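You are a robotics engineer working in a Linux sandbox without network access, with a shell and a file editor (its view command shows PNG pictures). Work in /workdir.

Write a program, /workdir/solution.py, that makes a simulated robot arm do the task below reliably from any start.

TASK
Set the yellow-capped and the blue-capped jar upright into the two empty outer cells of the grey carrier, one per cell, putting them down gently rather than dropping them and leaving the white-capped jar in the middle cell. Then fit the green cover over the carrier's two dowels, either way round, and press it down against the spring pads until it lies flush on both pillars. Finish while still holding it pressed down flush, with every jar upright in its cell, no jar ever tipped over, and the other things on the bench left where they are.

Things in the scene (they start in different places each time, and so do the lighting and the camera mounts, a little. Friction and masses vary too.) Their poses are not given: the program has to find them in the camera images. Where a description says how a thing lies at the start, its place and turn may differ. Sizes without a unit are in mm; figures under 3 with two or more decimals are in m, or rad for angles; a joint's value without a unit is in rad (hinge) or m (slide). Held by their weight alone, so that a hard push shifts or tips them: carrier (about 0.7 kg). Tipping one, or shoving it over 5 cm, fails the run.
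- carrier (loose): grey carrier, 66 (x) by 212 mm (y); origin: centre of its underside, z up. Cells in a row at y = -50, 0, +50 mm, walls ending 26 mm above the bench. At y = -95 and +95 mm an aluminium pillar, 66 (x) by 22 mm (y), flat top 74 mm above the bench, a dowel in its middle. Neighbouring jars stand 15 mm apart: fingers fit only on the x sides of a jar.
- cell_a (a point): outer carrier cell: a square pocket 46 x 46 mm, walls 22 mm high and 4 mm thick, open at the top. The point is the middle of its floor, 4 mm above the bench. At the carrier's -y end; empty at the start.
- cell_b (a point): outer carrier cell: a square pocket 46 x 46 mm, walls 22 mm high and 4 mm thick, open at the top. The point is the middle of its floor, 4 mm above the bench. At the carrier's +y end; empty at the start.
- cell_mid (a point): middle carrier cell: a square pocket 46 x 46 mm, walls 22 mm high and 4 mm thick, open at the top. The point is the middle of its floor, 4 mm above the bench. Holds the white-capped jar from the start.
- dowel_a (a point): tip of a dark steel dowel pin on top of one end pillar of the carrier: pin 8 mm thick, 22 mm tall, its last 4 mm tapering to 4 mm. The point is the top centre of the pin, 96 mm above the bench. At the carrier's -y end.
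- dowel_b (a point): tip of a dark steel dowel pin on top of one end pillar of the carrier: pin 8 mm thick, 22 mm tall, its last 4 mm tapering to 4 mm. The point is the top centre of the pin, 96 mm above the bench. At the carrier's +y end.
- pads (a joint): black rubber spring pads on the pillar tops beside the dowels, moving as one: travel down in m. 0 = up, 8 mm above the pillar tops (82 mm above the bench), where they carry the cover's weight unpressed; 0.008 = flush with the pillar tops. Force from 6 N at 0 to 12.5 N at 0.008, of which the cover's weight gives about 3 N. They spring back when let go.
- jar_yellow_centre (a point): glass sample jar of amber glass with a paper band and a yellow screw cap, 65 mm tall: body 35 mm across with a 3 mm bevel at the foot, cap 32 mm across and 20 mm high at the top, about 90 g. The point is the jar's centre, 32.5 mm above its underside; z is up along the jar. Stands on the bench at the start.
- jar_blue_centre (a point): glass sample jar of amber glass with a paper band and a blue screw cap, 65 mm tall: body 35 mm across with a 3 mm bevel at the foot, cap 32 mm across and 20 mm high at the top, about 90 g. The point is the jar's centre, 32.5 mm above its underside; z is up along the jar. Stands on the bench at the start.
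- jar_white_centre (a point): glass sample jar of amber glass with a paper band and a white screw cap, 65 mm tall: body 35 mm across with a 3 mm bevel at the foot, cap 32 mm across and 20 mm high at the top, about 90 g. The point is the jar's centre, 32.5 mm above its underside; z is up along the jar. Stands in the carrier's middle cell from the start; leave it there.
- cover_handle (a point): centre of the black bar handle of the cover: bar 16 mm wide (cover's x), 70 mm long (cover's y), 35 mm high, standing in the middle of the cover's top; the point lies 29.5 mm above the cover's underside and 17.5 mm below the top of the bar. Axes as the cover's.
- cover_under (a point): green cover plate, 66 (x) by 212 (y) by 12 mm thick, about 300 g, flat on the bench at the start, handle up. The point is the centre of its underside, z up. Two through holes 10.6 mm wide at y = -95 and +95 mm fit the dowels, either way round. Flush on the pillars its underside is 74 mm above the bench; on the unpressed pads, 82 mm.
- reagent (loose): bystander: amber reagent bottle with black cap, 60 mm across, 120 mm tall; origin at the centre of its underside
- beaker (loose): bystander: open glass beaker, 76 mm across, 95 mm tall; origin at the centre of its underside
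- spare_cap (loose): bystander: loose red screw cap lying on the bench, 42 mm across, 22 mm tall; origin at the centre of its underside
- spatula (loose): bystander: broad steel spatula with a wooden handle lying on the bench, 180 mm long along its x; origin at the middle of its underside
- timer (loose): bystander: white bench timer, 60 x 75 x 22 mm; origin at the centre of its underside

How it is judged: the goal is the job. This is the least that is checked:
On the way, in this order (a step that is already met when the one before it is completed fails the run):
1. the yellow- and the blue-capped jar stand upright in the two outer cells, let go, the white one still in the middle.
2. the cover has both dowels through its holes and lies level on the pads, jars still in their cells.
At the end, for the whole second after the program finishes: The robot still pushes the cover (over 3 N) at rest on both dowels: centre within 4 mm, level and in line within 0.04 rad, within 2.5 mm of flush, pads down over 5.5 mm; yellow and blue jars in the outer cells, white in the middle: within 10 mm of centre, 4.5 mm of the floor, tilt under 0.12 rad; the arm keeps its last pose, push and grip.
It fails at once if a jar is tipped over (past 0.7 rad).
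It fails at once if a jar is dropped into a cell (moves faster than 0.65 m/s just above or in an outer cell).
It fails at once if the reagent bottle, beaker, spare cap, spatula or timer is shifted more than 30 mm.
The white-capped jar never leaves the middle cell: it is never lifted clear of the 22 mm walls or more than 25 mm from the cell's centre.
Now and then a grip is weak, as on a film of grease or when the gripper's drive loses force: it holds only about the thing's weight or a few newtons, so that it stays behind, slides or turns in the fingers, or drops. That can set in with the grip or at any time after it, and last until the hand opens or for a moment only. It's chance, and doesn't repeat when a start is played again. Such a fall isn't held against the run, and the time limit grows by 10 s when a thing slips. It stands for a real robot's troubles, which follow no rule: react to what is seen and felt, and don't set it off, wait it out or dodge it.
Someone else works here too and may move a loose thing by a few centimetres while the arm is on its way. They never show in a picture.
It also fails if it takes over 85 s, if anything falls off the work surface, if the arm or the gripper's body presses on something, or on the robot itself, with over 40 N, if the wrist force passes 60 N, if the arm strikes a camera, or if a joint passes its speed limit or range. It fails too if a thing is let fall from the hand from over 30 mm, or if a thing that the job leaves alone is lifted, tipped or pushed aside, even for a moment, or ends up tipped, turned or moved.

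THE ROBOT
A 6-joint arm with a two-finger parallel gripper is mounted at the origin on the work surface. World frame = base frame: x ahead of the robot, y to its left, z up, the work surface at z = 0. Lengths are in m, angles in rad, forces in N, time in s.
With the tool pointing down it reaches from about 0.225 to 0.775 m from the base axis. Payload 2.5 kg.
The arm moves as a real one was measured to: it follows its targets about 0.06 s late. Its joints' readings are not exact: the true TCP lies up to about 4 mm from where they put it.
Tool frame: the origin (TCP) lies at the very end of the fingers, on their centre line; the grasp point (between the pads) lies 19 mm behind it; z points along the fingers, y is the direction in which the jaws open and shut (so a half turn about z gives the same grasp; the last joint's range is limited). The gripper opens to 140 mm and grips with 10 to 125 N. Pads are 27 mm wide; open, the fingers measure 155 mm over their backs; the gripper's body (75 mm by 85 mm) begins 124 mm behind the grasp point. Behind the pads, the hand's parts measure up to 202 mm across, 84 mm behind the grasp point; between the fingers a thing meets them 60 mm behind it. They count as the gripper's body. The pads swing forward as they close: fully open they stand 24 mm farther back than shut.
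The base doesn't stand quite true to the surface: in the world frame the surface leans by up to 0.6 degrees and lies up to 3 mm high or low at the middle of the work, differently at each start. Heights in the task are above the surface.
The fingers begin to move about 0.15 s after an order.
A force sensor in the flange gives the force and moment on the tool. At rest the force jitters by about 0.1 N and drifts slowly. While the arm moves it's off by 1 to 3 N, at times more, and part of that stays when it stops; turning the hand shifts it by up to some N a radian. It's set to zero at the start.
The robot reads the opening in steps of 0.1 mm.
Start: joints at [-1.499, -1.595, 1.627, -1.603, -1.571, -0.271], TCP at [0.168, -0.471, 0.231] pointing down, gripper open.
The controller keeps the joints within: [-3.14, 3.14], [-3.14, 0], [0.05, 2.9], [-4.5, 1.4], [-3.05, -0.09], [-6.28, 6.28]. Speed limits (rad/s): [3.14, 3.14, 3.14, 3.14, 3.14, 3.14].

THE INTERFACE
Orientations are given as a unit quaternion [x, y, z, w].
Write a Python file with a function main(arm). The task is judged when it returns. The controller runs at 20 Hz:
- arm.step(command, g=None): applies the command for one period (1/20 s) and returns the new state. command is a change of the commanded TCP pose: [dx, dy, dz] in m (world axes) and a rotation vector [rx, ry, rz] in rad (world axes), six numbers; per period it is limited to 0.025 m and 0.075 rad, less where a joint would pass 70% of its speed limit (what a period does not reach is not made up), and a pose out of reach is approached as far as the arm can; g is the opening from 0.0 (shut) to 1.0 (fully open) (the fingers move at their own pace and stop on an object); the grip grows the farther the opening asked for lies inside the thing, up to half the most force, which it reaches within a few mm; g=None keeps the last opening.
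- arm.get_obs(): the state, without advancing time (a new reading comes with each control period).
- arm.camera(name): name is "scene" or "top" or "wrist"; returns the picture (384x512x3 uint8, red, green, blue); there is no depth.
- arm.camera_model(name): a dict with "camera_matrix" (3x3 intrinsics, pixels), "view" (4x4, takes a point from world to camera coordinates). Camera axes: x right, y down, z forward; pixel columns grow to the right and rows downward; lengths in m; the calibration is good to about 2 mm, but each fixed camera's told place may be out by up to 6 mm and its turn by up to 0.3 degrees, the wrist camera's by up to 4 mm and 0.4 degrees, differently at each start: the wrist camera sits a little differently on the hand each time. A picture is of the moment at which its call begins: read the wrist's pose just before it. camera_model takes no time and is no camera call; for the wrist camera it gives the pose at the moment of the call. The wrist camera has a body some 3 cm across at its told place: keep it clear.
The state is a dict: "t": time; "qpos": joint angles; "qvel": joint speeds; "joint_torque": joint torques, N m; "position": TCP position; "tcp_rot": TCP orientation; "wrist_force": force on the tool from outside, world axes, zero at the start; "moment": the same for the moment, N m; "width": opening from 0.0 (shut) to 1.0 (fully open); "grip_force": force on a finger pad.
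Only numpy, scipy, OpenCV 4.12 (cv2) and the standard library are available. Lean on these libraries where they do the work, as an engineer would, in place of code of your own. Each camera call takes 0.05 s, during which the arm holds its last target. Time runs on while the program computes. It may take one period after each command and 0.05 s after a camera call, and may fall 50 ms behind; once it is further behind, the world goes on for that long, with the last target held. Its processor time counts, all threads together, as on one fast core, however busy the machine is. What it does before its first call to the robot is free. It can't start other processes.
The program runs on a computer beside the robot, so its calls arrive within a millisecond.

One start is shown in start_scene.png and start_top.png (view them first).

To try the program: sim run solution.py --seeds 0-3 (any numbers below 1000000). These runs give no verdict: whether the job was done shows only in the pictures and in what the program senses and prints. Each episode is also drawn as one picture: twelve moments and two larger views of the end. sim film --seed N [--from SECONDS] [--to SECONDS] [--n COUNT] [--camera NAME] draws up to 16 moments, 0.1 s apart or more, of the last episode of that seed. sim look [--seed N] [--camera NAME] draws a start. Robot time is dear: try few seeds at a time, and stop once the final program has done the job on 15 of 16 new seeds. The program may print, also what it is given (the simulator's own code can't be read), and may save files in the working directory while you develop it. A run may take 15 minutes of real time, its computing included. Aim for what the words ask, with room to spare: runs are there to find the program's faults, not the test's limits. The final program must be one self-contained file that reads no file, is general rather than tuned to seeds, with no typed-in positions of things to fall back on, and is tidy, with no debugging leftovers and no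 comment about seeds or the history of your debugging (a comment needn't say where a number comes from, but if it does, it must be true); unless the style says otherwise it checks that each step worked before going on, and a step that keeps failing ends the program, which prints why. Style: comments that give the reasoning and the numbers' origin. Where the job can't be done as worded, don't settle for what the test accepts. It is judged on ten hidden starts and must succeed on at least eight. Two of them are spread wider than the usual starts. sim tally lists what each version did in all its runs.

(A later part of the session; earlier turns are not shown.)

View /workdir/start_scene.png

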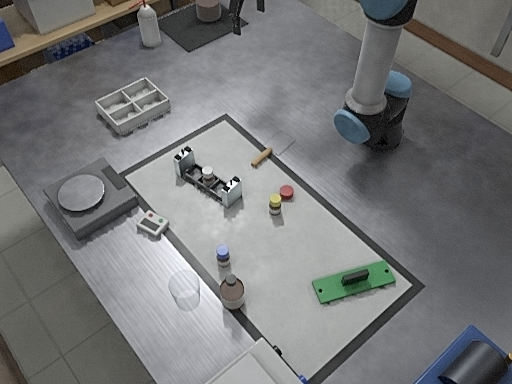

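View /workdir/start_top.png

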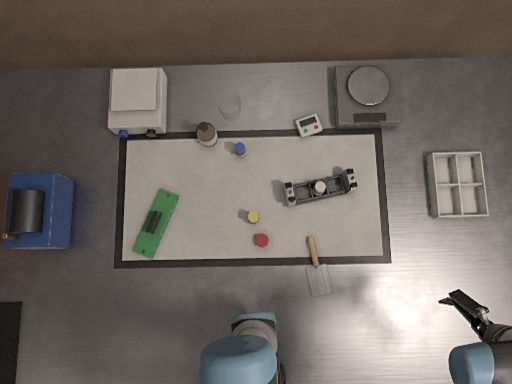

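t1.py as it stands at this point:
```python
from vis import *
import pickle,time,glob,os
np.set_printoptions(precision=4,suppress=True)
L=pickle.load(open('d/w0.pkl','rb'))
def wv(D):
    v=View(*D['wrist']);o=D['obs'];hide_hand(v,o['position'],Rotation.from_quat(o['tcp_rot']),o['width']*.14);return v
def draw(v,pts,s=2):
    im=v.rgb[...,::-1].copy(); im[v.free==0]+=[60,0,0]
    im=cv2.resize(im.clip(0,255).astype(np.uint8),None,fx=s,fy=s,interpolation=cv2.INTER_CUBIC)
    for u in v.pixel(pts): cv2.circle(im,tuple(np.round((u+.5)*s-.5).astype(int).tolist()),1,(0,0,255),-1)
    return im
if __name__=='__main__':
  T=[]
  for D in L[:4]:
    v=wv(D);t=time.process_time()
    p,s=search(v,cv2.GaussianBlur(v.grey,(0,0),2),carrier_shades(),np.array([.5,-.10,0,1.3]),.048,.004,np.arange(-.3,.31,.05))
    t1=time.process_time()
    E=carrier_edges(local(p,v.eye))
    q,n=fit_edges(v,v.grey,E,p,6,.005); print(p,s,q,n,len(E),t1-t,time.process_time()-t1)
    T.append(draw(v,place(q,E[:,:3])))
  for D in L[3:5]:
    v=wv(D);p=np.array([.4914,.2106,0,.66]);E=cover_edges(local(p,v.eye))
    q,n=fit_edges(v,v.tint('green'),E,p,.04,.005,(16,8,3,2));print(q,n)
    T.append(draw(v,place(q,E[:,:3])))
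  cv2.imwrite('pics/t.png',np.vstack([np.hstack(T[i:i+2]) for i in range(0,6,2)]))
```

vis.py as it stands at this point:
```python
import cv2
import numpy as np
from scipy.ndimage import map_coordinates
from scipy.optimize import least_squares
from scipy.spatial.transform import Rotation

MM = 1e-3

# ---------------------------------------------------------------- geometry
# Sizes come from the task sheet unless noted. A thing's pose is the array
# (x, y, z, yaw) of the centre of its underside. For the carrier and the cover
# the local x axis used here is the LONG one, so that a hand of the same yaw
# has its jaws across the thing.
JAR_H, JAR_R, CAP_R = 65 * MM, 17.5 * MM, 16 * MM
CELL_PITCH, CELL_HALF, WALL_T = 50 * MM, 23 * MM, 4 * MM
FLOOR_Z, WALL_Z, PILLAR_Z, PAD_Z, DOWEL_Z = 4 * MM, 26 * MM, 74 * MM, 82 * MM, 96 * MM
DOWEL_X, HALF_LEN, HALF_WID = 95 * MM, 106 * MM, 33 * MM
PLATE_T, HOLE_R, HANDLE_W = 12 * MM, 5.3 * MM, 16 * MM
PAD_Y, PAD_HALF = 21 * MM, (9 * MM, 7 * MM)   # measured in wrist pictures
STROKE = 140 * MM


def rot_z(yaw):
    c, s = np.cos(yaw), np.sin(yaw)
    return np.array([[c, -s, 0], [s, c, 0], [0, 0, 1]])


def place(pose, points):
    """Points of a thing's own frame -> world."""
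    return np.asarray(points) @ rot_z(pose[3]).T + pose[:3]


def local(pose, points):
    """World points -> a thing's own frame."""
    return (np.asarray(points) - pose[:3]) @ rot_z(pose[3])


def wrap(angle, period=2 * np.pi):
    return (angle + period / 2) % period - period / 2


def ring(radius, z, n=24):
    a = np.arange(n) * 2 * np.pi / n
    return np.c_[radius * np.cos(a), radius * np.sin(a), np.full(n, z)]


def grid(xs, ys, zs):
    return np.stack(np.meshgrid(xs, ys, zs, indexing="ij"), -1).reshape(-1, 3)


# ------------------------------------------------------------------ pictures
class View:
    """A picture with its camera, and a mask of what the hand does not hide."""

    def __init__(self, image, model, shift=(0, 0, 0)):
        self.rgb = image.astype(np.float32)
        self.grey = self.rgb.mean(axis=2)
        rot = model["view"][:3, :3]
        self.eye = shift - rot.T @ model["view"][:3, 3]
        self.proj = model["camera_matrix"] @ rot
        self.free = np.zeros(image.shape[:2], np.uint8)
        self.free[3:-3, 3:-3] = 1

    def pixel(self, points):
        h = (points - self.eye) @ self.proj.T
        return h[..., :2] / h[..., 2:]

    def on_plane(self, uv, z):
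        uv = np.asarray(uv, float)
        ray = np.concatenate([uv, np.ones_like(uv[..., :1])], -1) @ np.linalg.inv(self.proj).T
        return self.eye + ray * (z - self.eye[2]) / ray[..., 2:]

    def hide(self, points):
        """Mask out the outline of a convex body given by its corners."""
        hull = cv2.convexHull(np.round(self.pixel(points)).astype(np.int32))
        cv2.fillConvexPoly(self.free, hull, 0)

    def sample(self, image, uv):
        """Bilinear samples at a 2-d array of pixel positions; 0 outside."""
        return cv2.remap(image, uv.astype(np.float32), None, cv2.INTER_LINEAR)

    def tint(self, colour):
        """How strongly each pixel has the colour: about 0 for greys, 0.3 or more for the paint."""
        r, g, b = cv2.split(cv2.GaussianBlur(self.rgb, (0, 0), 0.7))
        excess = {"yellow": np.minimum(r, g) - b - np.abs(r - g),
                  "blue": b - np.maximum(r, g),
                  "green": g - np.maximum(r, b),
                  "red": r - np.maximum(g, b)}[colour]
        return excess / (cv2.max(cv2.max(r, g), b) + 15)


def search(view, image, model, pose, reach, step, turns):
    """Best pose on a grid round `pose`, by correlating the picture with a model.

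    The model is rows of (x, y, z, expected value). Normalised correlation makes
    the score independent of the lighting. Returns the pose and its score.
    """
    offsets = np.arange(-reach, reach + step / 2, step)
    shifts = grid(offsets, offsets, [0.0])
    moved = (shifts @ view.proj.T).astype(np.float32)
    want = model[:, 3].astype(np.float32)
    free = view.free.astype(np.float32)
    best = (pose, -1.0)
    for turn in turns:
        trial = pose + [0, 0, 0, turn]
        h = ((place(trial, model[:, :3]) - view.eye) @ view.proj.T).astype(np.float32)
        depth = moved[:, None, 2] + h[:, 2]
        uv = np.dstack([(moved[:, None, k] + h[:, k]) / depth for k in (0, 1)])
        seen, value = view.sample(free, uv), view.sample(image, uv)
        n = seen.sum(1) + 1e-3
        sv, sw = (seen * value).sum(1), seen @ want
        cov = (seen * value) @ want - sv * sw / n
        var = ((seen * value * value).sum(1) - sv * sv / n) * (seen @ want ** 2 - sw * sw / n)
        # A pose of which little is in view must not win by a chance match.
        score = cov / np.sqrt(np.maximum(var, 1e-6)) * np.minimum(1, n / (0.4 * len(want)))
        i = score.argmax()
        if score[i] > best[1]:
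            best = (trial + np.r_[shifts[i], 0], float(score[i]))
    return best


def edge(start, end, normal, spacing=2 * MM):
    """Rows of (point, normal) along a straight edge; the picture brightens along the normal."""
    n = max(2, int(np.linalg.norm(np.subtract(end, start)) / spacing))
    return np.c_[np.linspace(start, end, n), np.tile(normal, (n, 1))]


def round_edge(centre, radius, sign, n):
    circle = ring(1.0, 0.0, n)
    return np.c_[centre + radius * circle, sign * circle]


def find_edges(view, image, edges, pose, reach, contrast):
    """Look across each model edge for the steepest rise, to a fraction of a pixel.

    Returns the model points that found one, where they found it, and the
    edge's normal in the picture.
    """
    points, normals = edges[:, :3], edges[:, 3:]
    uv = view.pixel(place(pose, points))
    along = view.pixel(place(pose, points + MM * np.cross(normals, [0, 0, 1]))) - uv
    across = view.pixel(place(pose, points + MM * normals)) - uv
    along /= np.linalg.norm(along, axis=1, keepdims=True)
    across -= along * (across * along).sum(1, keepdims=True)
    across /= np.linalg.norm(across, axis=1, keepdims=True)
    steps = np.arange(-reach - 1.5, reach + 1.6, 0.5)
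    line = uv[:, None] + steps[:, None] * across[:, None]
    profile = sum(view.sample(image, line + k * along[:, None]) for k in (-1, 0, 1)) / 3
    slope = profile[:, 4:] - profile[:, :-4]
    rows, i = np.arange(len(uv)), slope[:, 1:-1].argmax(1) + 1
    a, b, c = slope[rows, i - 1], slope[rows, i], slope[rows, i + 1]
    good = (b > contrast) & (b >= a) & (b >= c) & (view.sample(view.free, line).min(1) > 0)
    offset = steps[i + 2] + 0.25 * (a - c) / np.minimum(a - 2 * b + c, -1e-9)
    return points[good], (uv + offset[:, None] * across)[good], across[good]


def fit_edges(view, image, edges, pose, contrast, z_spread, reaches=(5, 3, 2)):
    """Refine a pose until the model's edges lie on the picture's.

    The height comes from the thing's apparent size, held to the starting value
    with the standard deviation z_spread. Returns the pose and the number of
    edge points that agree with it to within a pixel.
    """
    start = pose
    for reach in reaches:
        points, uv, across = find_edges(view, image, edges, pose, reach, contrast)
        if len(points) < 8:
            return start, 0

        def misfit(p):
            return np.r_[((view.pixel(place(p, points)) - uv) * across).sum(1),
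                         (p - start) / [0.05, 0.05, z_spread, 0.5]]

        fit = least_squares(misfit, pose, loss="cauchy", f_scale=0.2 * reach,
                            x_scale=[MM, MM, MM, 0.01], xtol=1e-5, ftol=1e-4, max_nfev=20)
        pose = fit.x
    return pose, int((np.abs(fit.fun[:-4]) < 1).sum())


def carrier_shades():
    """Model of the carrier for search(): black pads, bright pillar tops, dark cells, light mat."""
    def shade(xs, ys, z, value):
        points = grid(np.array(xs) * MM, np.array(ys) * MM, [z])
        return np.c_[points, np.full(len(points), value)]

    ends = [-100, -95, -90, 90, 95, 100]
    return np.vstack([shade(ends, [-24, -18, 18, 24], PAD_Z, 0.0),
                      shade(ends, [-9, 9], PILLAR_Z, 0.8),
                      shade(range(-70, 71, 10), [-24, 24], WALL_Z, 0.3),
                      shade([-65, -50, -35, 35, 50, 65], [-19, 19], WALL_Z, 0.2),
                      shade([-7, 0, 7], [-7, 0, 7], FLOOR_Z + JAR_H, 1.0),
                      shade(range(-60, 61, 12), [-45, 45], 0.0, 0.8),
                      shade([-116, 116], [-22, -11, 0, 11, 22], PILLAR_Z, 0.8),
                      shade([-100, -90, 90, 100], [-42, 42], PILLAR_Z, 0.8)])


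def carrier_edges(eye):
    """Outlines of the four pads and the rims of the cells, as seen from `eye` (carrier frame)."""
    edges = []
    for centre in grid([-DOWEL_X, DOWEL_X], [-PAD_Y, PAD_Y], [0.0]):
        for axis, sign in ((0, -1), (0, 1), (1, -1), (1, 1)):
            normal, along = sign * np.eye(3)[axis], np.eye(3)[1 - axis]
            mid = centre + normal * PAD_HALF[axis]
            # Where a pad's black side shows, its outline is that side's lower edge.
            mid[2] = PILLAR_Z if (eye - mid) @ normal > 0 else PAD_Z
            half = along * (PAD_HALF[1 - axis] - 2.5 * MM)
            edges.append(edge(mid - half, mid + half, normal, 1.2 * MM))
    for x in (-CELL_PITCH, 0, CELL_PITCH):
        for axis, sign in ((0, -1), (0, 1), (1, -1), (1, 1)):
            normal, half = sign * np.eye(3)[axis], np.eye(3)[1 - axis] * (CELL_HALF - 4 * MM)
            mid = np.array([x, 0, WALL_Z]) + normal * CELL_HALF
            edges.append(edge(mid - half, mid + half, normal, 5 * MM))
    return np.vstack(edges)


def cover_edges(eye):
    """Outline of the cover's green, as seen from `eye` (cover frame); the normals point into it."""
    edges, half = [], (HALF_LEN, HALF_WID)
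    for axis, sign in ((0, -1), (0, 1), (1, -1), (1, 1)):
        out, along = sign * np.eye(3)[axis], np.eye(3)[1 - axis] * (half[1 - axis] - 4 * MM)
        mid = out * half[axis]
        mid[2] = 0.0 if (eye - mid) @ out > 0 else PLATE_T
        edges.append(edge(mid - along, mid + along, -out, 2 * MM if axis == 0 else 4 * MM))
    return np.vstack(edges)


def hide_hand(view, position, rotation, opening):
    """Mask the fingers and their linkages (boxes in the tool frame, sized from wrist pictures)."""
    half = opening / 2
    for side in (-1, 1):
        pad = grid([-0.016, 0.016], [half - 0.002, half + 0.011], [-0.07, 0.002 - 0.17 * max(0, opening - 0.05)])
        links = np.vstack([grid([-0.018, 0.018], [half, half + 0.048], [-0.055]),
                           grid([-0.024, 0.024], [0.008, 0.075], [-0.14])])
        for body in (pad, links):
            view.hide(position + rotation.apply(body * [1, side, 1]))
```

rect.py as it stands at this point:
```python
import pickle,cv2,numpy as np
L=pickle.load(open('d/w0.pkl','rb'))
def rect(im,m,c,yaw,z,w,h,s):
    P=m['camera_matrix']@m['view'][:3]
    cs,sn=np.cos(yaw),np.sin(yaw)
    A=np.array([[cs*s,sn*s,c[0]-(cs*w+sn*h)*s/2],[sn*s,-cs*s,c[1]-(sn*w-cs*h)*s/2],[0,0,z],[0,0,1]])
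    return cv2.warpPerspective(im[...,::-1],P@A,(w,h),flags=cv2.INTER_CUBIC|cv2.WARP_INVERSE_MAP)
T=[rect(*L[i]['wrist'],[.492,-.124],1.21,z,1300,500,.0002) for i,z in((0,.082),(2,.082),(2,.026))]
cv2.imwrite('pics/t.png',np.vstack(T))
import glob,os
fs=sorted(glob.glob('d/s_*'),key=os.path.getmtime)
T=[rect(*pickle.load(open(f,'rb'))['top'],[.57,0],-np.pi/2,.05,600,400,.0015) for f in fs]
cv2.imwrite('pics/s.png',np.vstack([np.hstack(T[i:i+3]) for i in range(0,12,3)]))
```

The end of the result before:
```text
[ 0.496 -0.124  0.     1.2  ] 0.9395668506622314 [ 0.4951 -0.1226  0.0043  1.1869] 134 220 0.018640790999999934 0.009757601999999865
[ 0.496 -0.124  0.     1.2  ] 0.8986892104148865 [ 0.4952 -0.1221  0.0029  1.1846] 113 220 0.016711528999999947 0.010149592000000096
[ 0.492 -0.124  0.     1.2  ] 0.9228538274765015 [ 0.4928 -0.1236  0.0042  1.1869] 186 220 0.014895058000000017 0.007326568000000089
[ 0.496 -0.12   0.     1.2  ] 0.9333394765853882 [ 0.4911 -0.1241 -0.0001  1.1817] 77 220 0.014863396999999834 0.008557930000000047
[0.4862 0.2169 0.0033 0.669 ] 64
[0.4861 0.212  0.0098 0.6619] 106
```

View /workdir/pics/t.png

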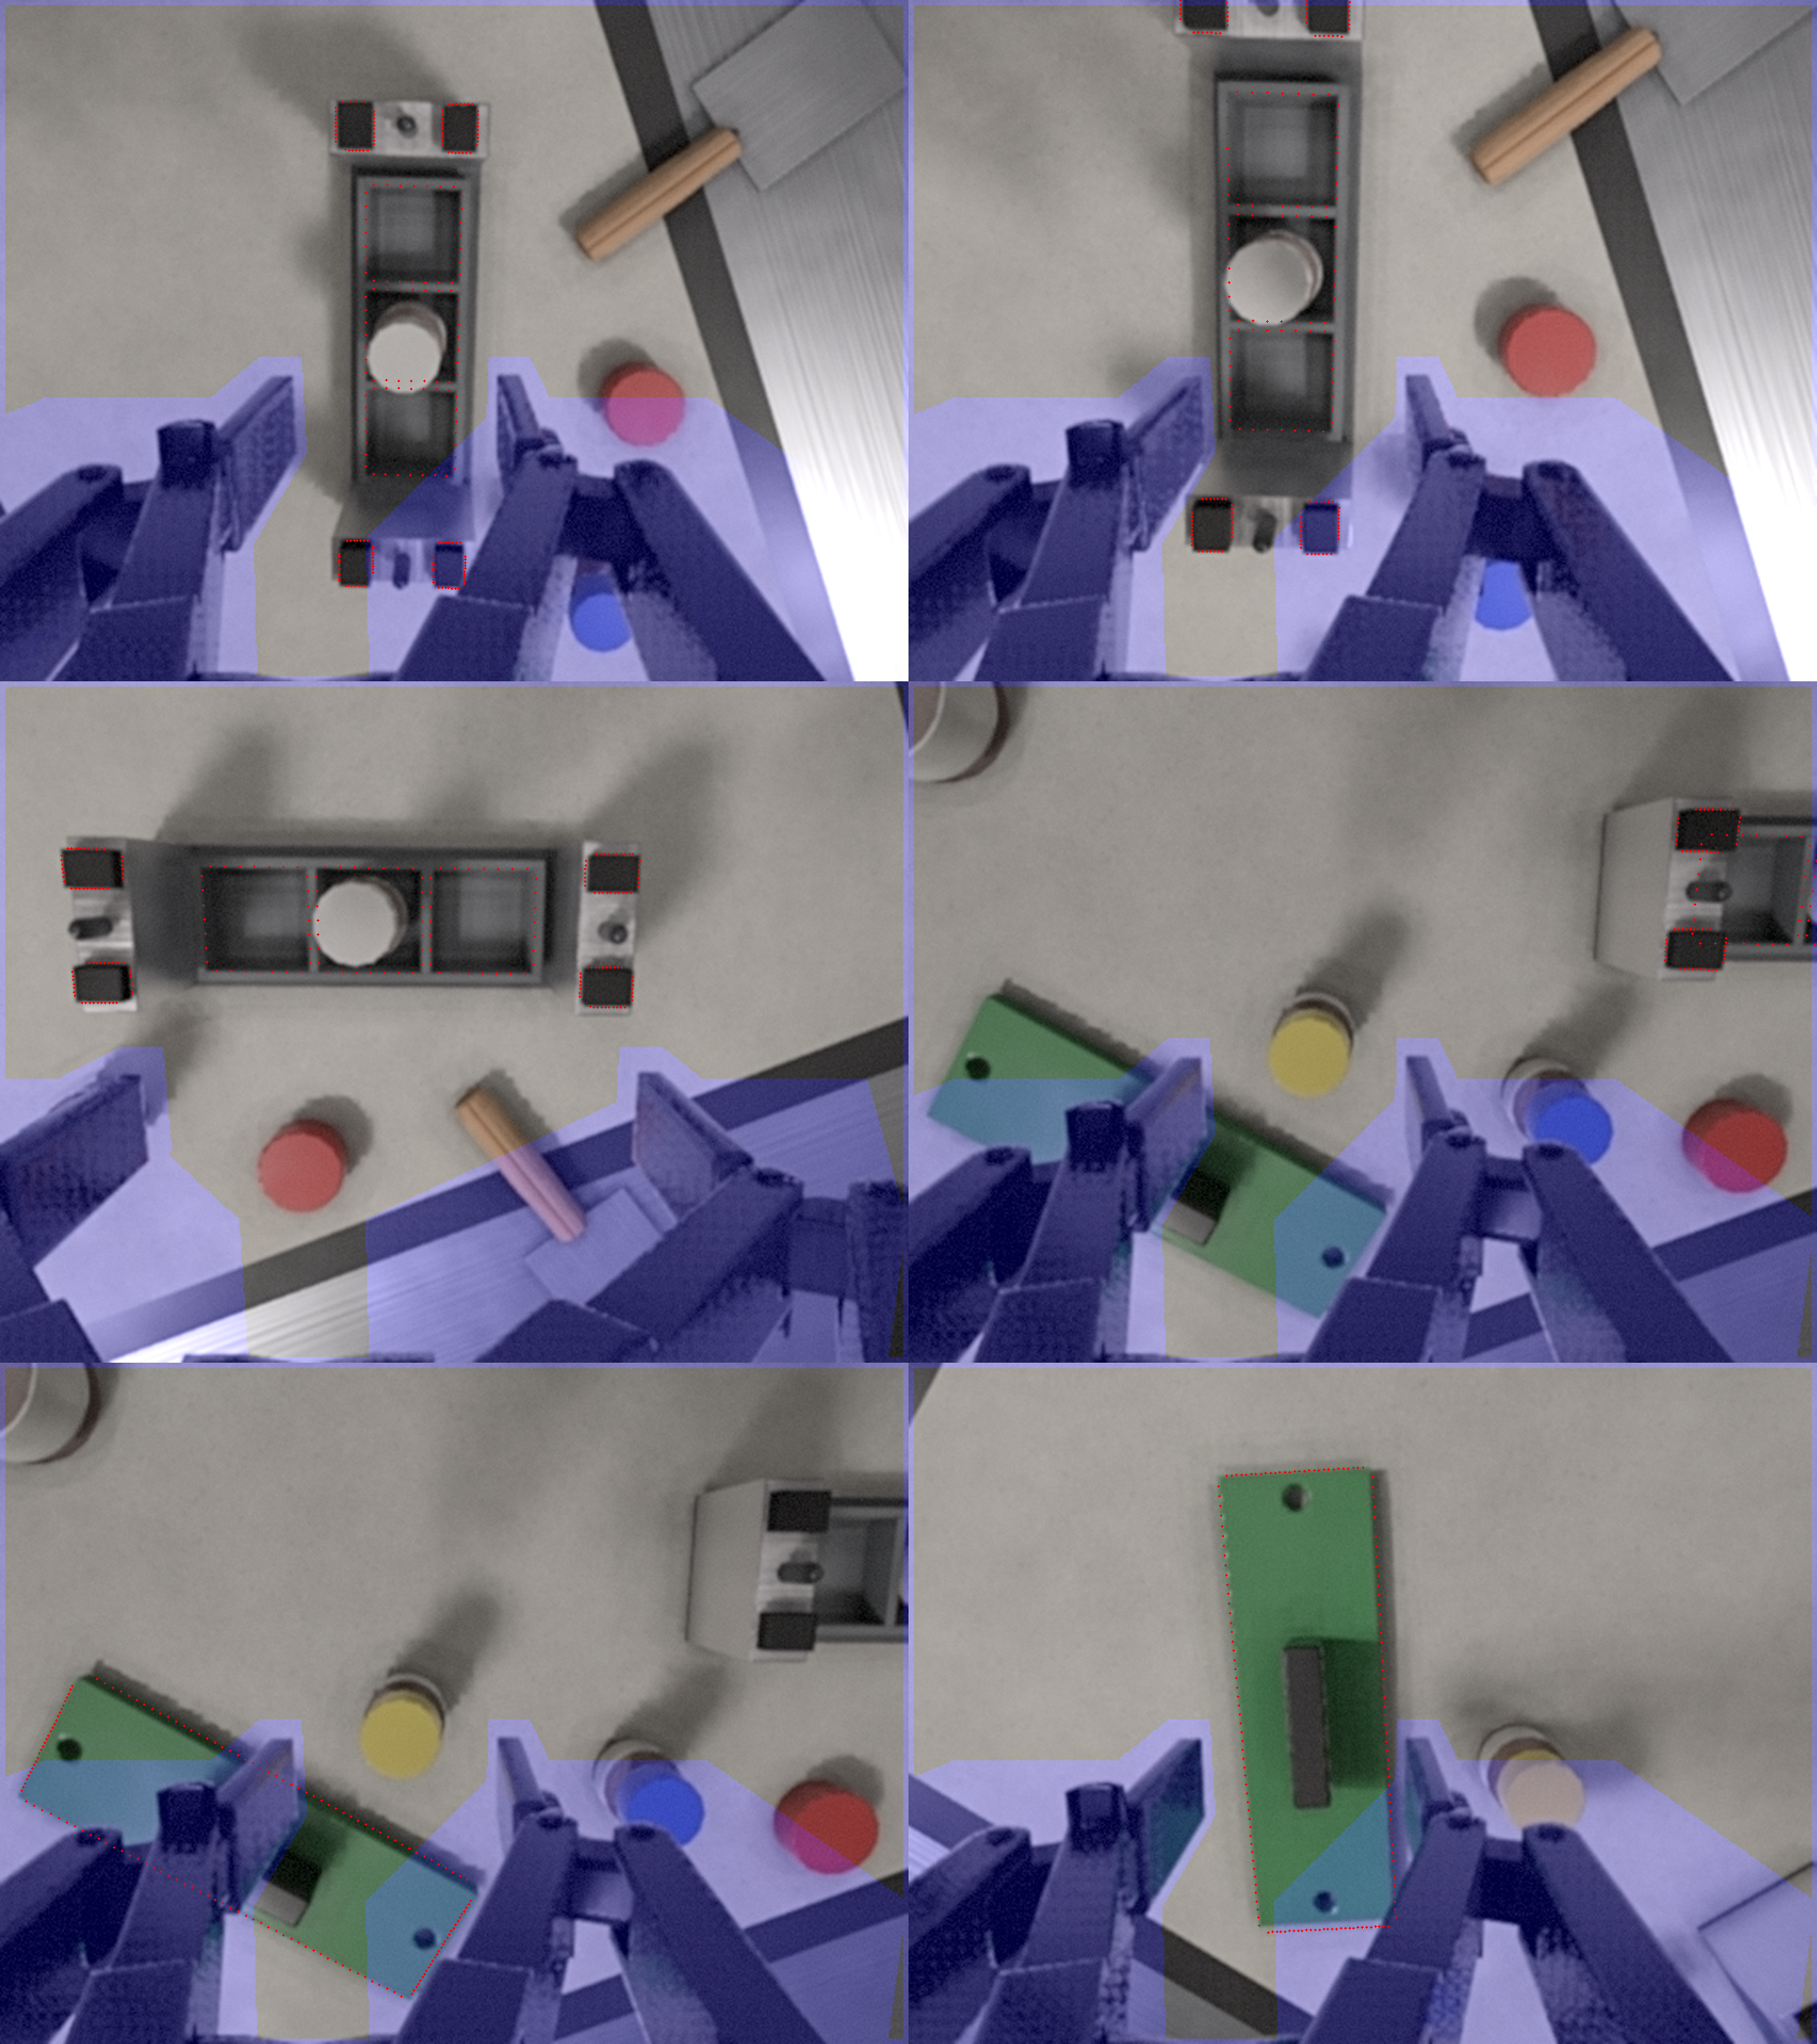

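```bash
cd /workdir; python3 - <<'E'
s=open('vis.py').read()
s=s[:s.index('def hide_hand')]+'''def cap_edges(eye):
    """Outline of a jar's cap, as seen from `eye` (jar frame); the normals point into it."""
    out = ring(1.0, 0.0, 40)
    points = CAP_R * out
    points[:, 2] = np.where(((eye - points) * out).sum(1) > 0, JAR_H - CAP_H, JAR_H)
    return np.c_[points, -out]


def cover_shades():
    """Model of the cover for search() in the green tint: green plate, nothing green round it."""
    xs, ys = np.linspace(-0.1, 0.1, 17), [-0.026, -0.013, 0, 0.013, 0.026]
    green = np.vstack([grid(xs, [-0.027, 0.027], [PLATE_T]), grid([-0.1, -0.08, 0.08, 0.1], ys, [PLATE_T])])
    other = np.vstack([grid(xs, [-0.04, 0.04], [PLATE_T]), grid([-0.125, -0.113, 0.113, 0.125], ys, [PLATE_T])])
    return np.r_[np.c_[green, np.ones(len(green))], np.c_[other, np.zeros(len(other))]]


def blobs(view, mask, z):
    """Centre and area (m^2) of each patch of the mask, taken to lie at height z."""
    _, _, stats, centres = cv2.connectedComponentsWithStats(mask.astype(np.uint8))
    found = []
    for area, uv in zip(stats[1:, cv2.CC_STAT_AREA], centres[1:]):
        if area >= 20:
            p, pu, pv = view.on_plane(uv + [[0, 0], [1, 0], [0, 1]], z)
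            found.append((p, area * abs(np.cross(pu - p, pv - p)[2])))
    return found


def in_reach(p, slack=0.0):
    return 0.225 <= np.hypot(p[0], p[1]) <= 0.775 + slack


def caps(view, colour, z):
    """Places of all patches that have the colour and size of the cap of a jar standing at height z."""
    area = np.pi * CAP_R ** 2
    return [np.r_[p[:2], z, 0] for p, a in blobs(view, view.tint(colour) > TINT[colour], z + JAR_H - 0.005)
            if 0.5 * area < a < 2.5 * area and in_reach(p, 0.02)]


def find_bottle(view):
    """The reagent bottle: the largest dull brown patch too broad to be the spatula's handle."""
    red = view.tint("red")
    brown = cv2.morphologyEx(((red > 0.1) & (red < 0.35)).astype(np.uint8), cv2.MORPH_OPEN,
                             cv2.getStructuringElement(cv2.MORPH_ELLIPSE, (7, 7)))
    found = [(a, p) for p, a in blobs(view, brown, 0.085) if 0.0007 < a < 0.005 and in_reach(p, 0.15)]
    return max(found, key=lambda f: f[0])[1] if found else None


def find_beaker(views, centre, reach, step):
    offsets = np.arange(-reach, reach, step)
    shifts = grid(offsets, offsets, [0.0]) + [centre[0], centre[1], 0]
    score = 0
    for view in views:
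        grey = cv2.GaussianBlur(np.log(view.grey + 10), (0, 0), 0.8)
        gx, gy = cv2.Sobel(grey, -1, 1, 0) / 8, cv2.Sobel(grey, -1, 0, 1) / 8
        norm = gx * gx + gy * gy + 0.004 ** 2
        c2, s2 = [cv2.GaussianBlur(a / norm, (0, 0), 0.7) for a in (gx * gx - gy * gy, 2 * gx * gy)]
        for z in (0.095, 0.003):
            rim = ring(0.037, z, 32)
            uv = view.pixel(shifts[:, None] + rim).astype(np.float32)
            t = np.roll(uv, 1, 1) - np.roll(uv, -1, 1)
            tx, ty = t[..., 0], t[..., 1]
            score = score - ((view.sample(c2, uv) * (tx * tx - ty * ty) + view.sample(s2, uv) * 2 * tx * ty) / (tx * tx + ty * ty)).mean(1)
    return shifts, score


def hide_hand(view, position, rotation, opening):
    """Mask the fingers and their linkages (boxes in the tool frame, sized from wrist pictures)."""
    half = opening / 2
    pad = grid([-0.016, 0.016], [half - 0.002, half + 0.011], [-0.07, 0.0])
    links = np.vstack([grid([-0.016, 0.016], [half, half + 0.042], [-0.07]),
                       grid([-0.022, 0.022], [0.010, 0.062], [-0.16])])
    for side in (-1, 1):
        for body in (pad, links):
            view.hide(position + rotation.apply(body * [1, side, 1]))
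'''
s=s.replace("JAR_H, JAR_R, CAP_R = 65 * MM, 17.5 * MM, 16 * MM","JAR_H, JAR_R, CAP_H, CAP_R = 65 * MM, 17.5 * MM, 20 * MM, 16 * MM\nTINT={'yellow':.13,'blue':.2,'green':.15,'red':.4}")
open('vis.py','w').write(s)
E
cat > t2.py <<'E'
from t1 import *
fs=sorted(glob.glob('d/s_*'),key=os.path.getmtime);T=[]
for f in fs:
    D=pickle.load(open(f,'rb'));v=View(*D['top']);sc=View(*D['scene']);t=time.process_time()
    p,s=search(v,cv2.GaussianBlur(v.grey,(0,0),1.3),carrier_shades(),np.array([.5,0,0,0]),.44,.008,np.arange(0,np.pi,np.pi/24))
    p,s2=search(v,cv2.GaussianBlur(v.grey,(0,0),.8),carrier_shades(),p,.01,.002,np.arange(-.1,.11,.025))
    pts=[place(p,carrier_edges(local(p,v.eye))[::5,:3])]
    print('carrier',p,round(s,2),round(s2,2),round(time.process_time()-t,2))
    for c in('yellow','blue'):
        C=caps(v,c,0); print(' ',c,C,[v.sample(v.tint(c),v.pixel(q[:3]+[0,0,.065])[None,None]) for q in C]); pts+=[place(q,ring(.02,.065)) for q in C]
    b=find_bottle(v)
    if b is not None: pts.append(b+ring(.03,0))
    t=time.process_time()
    sh,S=find_beaker([v,sc],[.6,0],.26,.003); i=S.argmax(); far=np.linalg.norm(sh-sh[i],axis=1)>.04
    print('  bottle',b,'beaker',sh[i],S[i],S[far].max(),sh[far][S[far].argmax()],time.process_time()-t); pts.append(sh[i]+ring(.038,.095))
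    print('  green',[(q,a) for q,a in blobs(v,v.tint('green')>.15,.012)],'red',blobs(v,v.tint('red')>.4,.02))
    T.append(draw(v,np.vstack(pts))[120:600,180:820])
cv2.imwrite('pics/t.png',np.vstack([np.hstack(T[i:i+3]) for i in range(0,12,3)]))
E
sed -i 's/step, turns/step, turns/' vis.py; sed -i 's/\[.6,0\],.26,.003/[.6,0],.26,.003/' t2.py; python3 t2.py
```

View /workdir/pics/t.png

```text
carrier [ 0.496  -0.126   0.      1.1781] 0.84 0.93 2.14
  yellow [array([0.5255, 0.1178, 0.    , 0.    ])] [array([[0.2593]], dtype=float32)]
  blue [array([0.4566, 0.0318, 0.    , 0.    ])] [array([[0.3278]], dtype=float32)]
  bottle [ 0.3525 -0.1393  0.085 ] beaker [ 0.385 -0.047  0.   ] 1.7866737 1.4445045 [0.421 0.157 0.   ] 0.5177909930000002
  green [(array([0.4902, 0.2109, 0.012 ]), np.float64(0.01243661648238776))] red [(array([ 0.3976, -0.0464,  0.02  ]), np.float64(0.0009933373516934655))]
carrier [ 0.62   -0.06    0.      1.9385] 0.83 0.92 2.5
  yellow [array([ 0.5017, -0.0225,  0.    ,  0.    ])] [array([[0.2776]], dtype=float32)]
  blue [array([0.6276, 0.1042, 0.    , 0.    ])] [array([[0.3267]], dtype=float32)]
  bottle [0.7569 0.2216 0.085 ] beaker [0.808 0.058 0.   ] 1.2695663 1.2244403 [ 0.37  -0.023  0.   ] 0.5124482510000004
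  green [(array([0.5115, 0.1746, 0.012 ]), np.float64(0.011977700773133867))] red [(array([ 0.3682, -0.0243,  0.02  ]), np.float64(0.0009708345319778243))]
carrier [ 0.512  -0.246   0.      1.6267] 0.78 0.92 2.16
  yellow [] []
  blue [array([0.6573, 0.0566, 0.    , 0.    ]), array([0.4653, 0.5748, 0.    , 0.    ])] [array([[0.2869]], dtype=float32), array([[0.2063]], dtype=float32)]
  bottle [ 0.3435 -0.2457  0.085 ] beaker [0.802 0.169 0.   ] 1.422832 1.317406 [0.46  0.136 0.   ] 0.49060936799999944
  green [(array([0.4723, 0.1476, 0.012 ]), np.float64(0.012842637301223755))] red [(array([ 0.3623, -0.0444,  0.02  ]), np.float64(0.0008200952338452069))]
carrier [ 0.522  -0.214   0.      1.2281] 0.74 0.91 2.24
  yellow [array([0.6301, 0.047 , 0.    , 0.    ])] [array([[0.1805]], dtype=float32)]
  blue [array([0.477 , 0.6246, 0.    , 0.    ]), array([0.4568, 0.046 , 0.    , 0.    ])] [array([[0.2046]], dtype=float32), array([[0.3276]], dtype=float32)]
  bottle [ 0.3764 -0.1766  0.085 ] beaker [ 0.382 -0.062  0.   ] 1.4584597 1.3730309 [ 0.496 -0.26   0.   ] 0.48448773700000025
  green [(array([0.4971, 0.2692, 0.012 ]), np.float64(0.01153799875977101))] red [(array([ 0.3884, -0.0657,  0.02  ]), np.float64(0.0009491759880579281))]
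carrier [ 0.592 -0.114  0.     1.234] 0.75 0.94 1.77
  yellow [] []
  blue [array([0.6042, 0.0674, 0.    , 0.    ])] [array([[0.3067]], dtype=float32)]
  bottle [0.7431 0.1925 0.085 ] beaker [0.793 0.025 0.   ] 1.4609395 1.3725691 [0.547 0.139 0.   ] 0.49144273599999977
  green [(array([0.4594, 0.3345, 0.012 ]), np.float64(0.011857075445933155))] red [(array([ 0.3929, -0.0431,  0.02  ]), np.float64(0.0008799894811836925))]
carrier [ 0.674  -0.154   0.      1.3899] 0.7 0.86 1.63
  yellow [array([ 0.6009, -0.0299,  0.    ,  0.    ])] [array([[0.1745]], dtype=float32)]
  blue [array([0.4206, 0.1742, 0.    , 0.    ])] [array([[0.3392]], dtype=float32)]
  bottle [0.7082 0.2188 0.085 ] beaker [ 0.361 -0.02   0.   ] 1.4654557 1.2861645 [0.715 0.229 0.   ] 0.46502606099999966
  green [(array([0.5228, 0.3393, 0.012 ]), np.float64(0.012775373289573934))] red [(array([ 0.3581, -0.0192,  0.02  ]), np.float64(0.0010572438672512535))]
carrier [ 0.554 -0.16   0.     1.359] 0.78 0.88 2.09
  yellow [array([0.4449, 0.0295, 0.    , 0.    ])] [array([[0.2227]], dtype=float32)]
  blue [array([0.6257, 0.0544, 0.    , 0.    ])] [array([[0.3214]], dtype=float32)]
  bottle [ 0.3807 -0.2214  0.085 ] beaker [ 0.382 -0.041  0.   ] 1.3985208 1.139907 [ 0.535 -0.206  0.   ] 0.5261503999999988
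  green [(array([0.5547, 0.2558, 0.012 ]), np.float64(0.012754453414164453))] red [(array([ 0.3885, -0.0463,  0.02  ]), np.float64(0.000978206350923383))]
carrier [ 0.568  -0.278   0.      1.4899] 0.77 0.86 2.1
  yellow [array([0.523 , 0.0805, 0.    , 0.    ])] [array([[0.1897]], dtype=float32)]
  blue [] []
  bottle [0.7388 0.1431 0.085 ] beaker [ 0.436 -0.032  0.   ] 1.9014306 1.3144894 [ 0.385 -0.119  0.   ] 0.48603051099999917
  green [(array([0.6251, 0.2599, 0.012 ]), np.float64(0.01125749816620178))] red [(array([ 0.4248, -0.0324,  0.02  ]), np.float64(0.00029416459437441326))]
carrier [ 0.548  -0.164   0.      1.8076] 0.84 0.93 2.29
  yellow [array([ 0.4294, -0.0443,  0.    ,  0.    ])] [array([[0.2466]], dtype=float32)]
  blue [array([0.5322, 0.0676, 0.    , 0.    ])] [array([[0.3249]], dtype=float32)]
  bottle [0.7265 0.1672 0.085 ] beaker [0.466 0.259 0.   ] 1.373594 1.1583686 [0.739 0.178 0.   ] 0.4963001939999998
  green [(array([0.4725, 0.269 , 0.012 ]), np.float64(0.012747969851482471))] red [(array([ 0.3512, -0.0624,  0.02  ]), np.float64(0.0009458569480163855))]
carrier [ 0.42   -0.308   0.      1.2031] 0.84 0.9 1.76
  yellow [array([0.4441, 0.064 , 0.    , 0.    ])] [array([[0.3062]], dtype=float32)]
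  blue [array([0.492, 0.118, 0.   , 0.   ])] [array([[0.3347]], dtype=float32)]
  bottle [0.759  0.1459 0.085 ] beaker [0.517 0.217 0.   ] 1.5103478 1.3861355 [ 0.442 -0.236  0.   ] 0.47314715599999957
  green [(array([0.5185, 0.2247, 0.012 ]), np.float64(0.012500665569969958))] red [(array([ 0.3549, -0.0682,  0.02  ]), np.float64(0.0008306522038357924))]
carrier [ 0.494 -0.284  0.     1.284] 0.84 0.9 2.19
  yellow [array([0.4763, 0.0232, 0.    , 0.    ])] [array([[0.2801]], dtype=float32)]
  blue [array([0.709 , 0.1274, 0.    , 0.    ])] [array([[0.2804]], dtype=float32)]
  bottle [0.7635 0.1634 0.085 ] beaker [ 0.748 -0.152  0.   ] 1.2851655 1.1787833 [ 0.358 -0.068  0.   ] 0.4784425129999974
  green [(array([0.5807, 0.2864, 0.012 ]), np.float64(0.011201941139127232))] red [(array([ 0.3583, -0.0676,  0.02  ]), np.float64(0.0006311861189627107))]
carrier [ 0.468  -0.24    0.      1.7826] 0.86 0.96 1.85
  yellow [] []
  blue [array([0.4518, 0.0889, 0.    , 0.    ])] [array([[0.3047]], dtype=float32)]
  bottle [0.7898 0.2251 0.085 ] beaker [ 0.388 -0.02   0.   ] 1.7733084 1.2799441 [ 0.448 -0.164  0.   ] 0.5121242799999983
  green [(array([0.5329, 0.2961, 0.012 ]), np.float64(0.012661339909667795))] red [(array([ 0.3925, -0.0249,  0.02  ]), np.float64(0.0009148055162188163))]
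```

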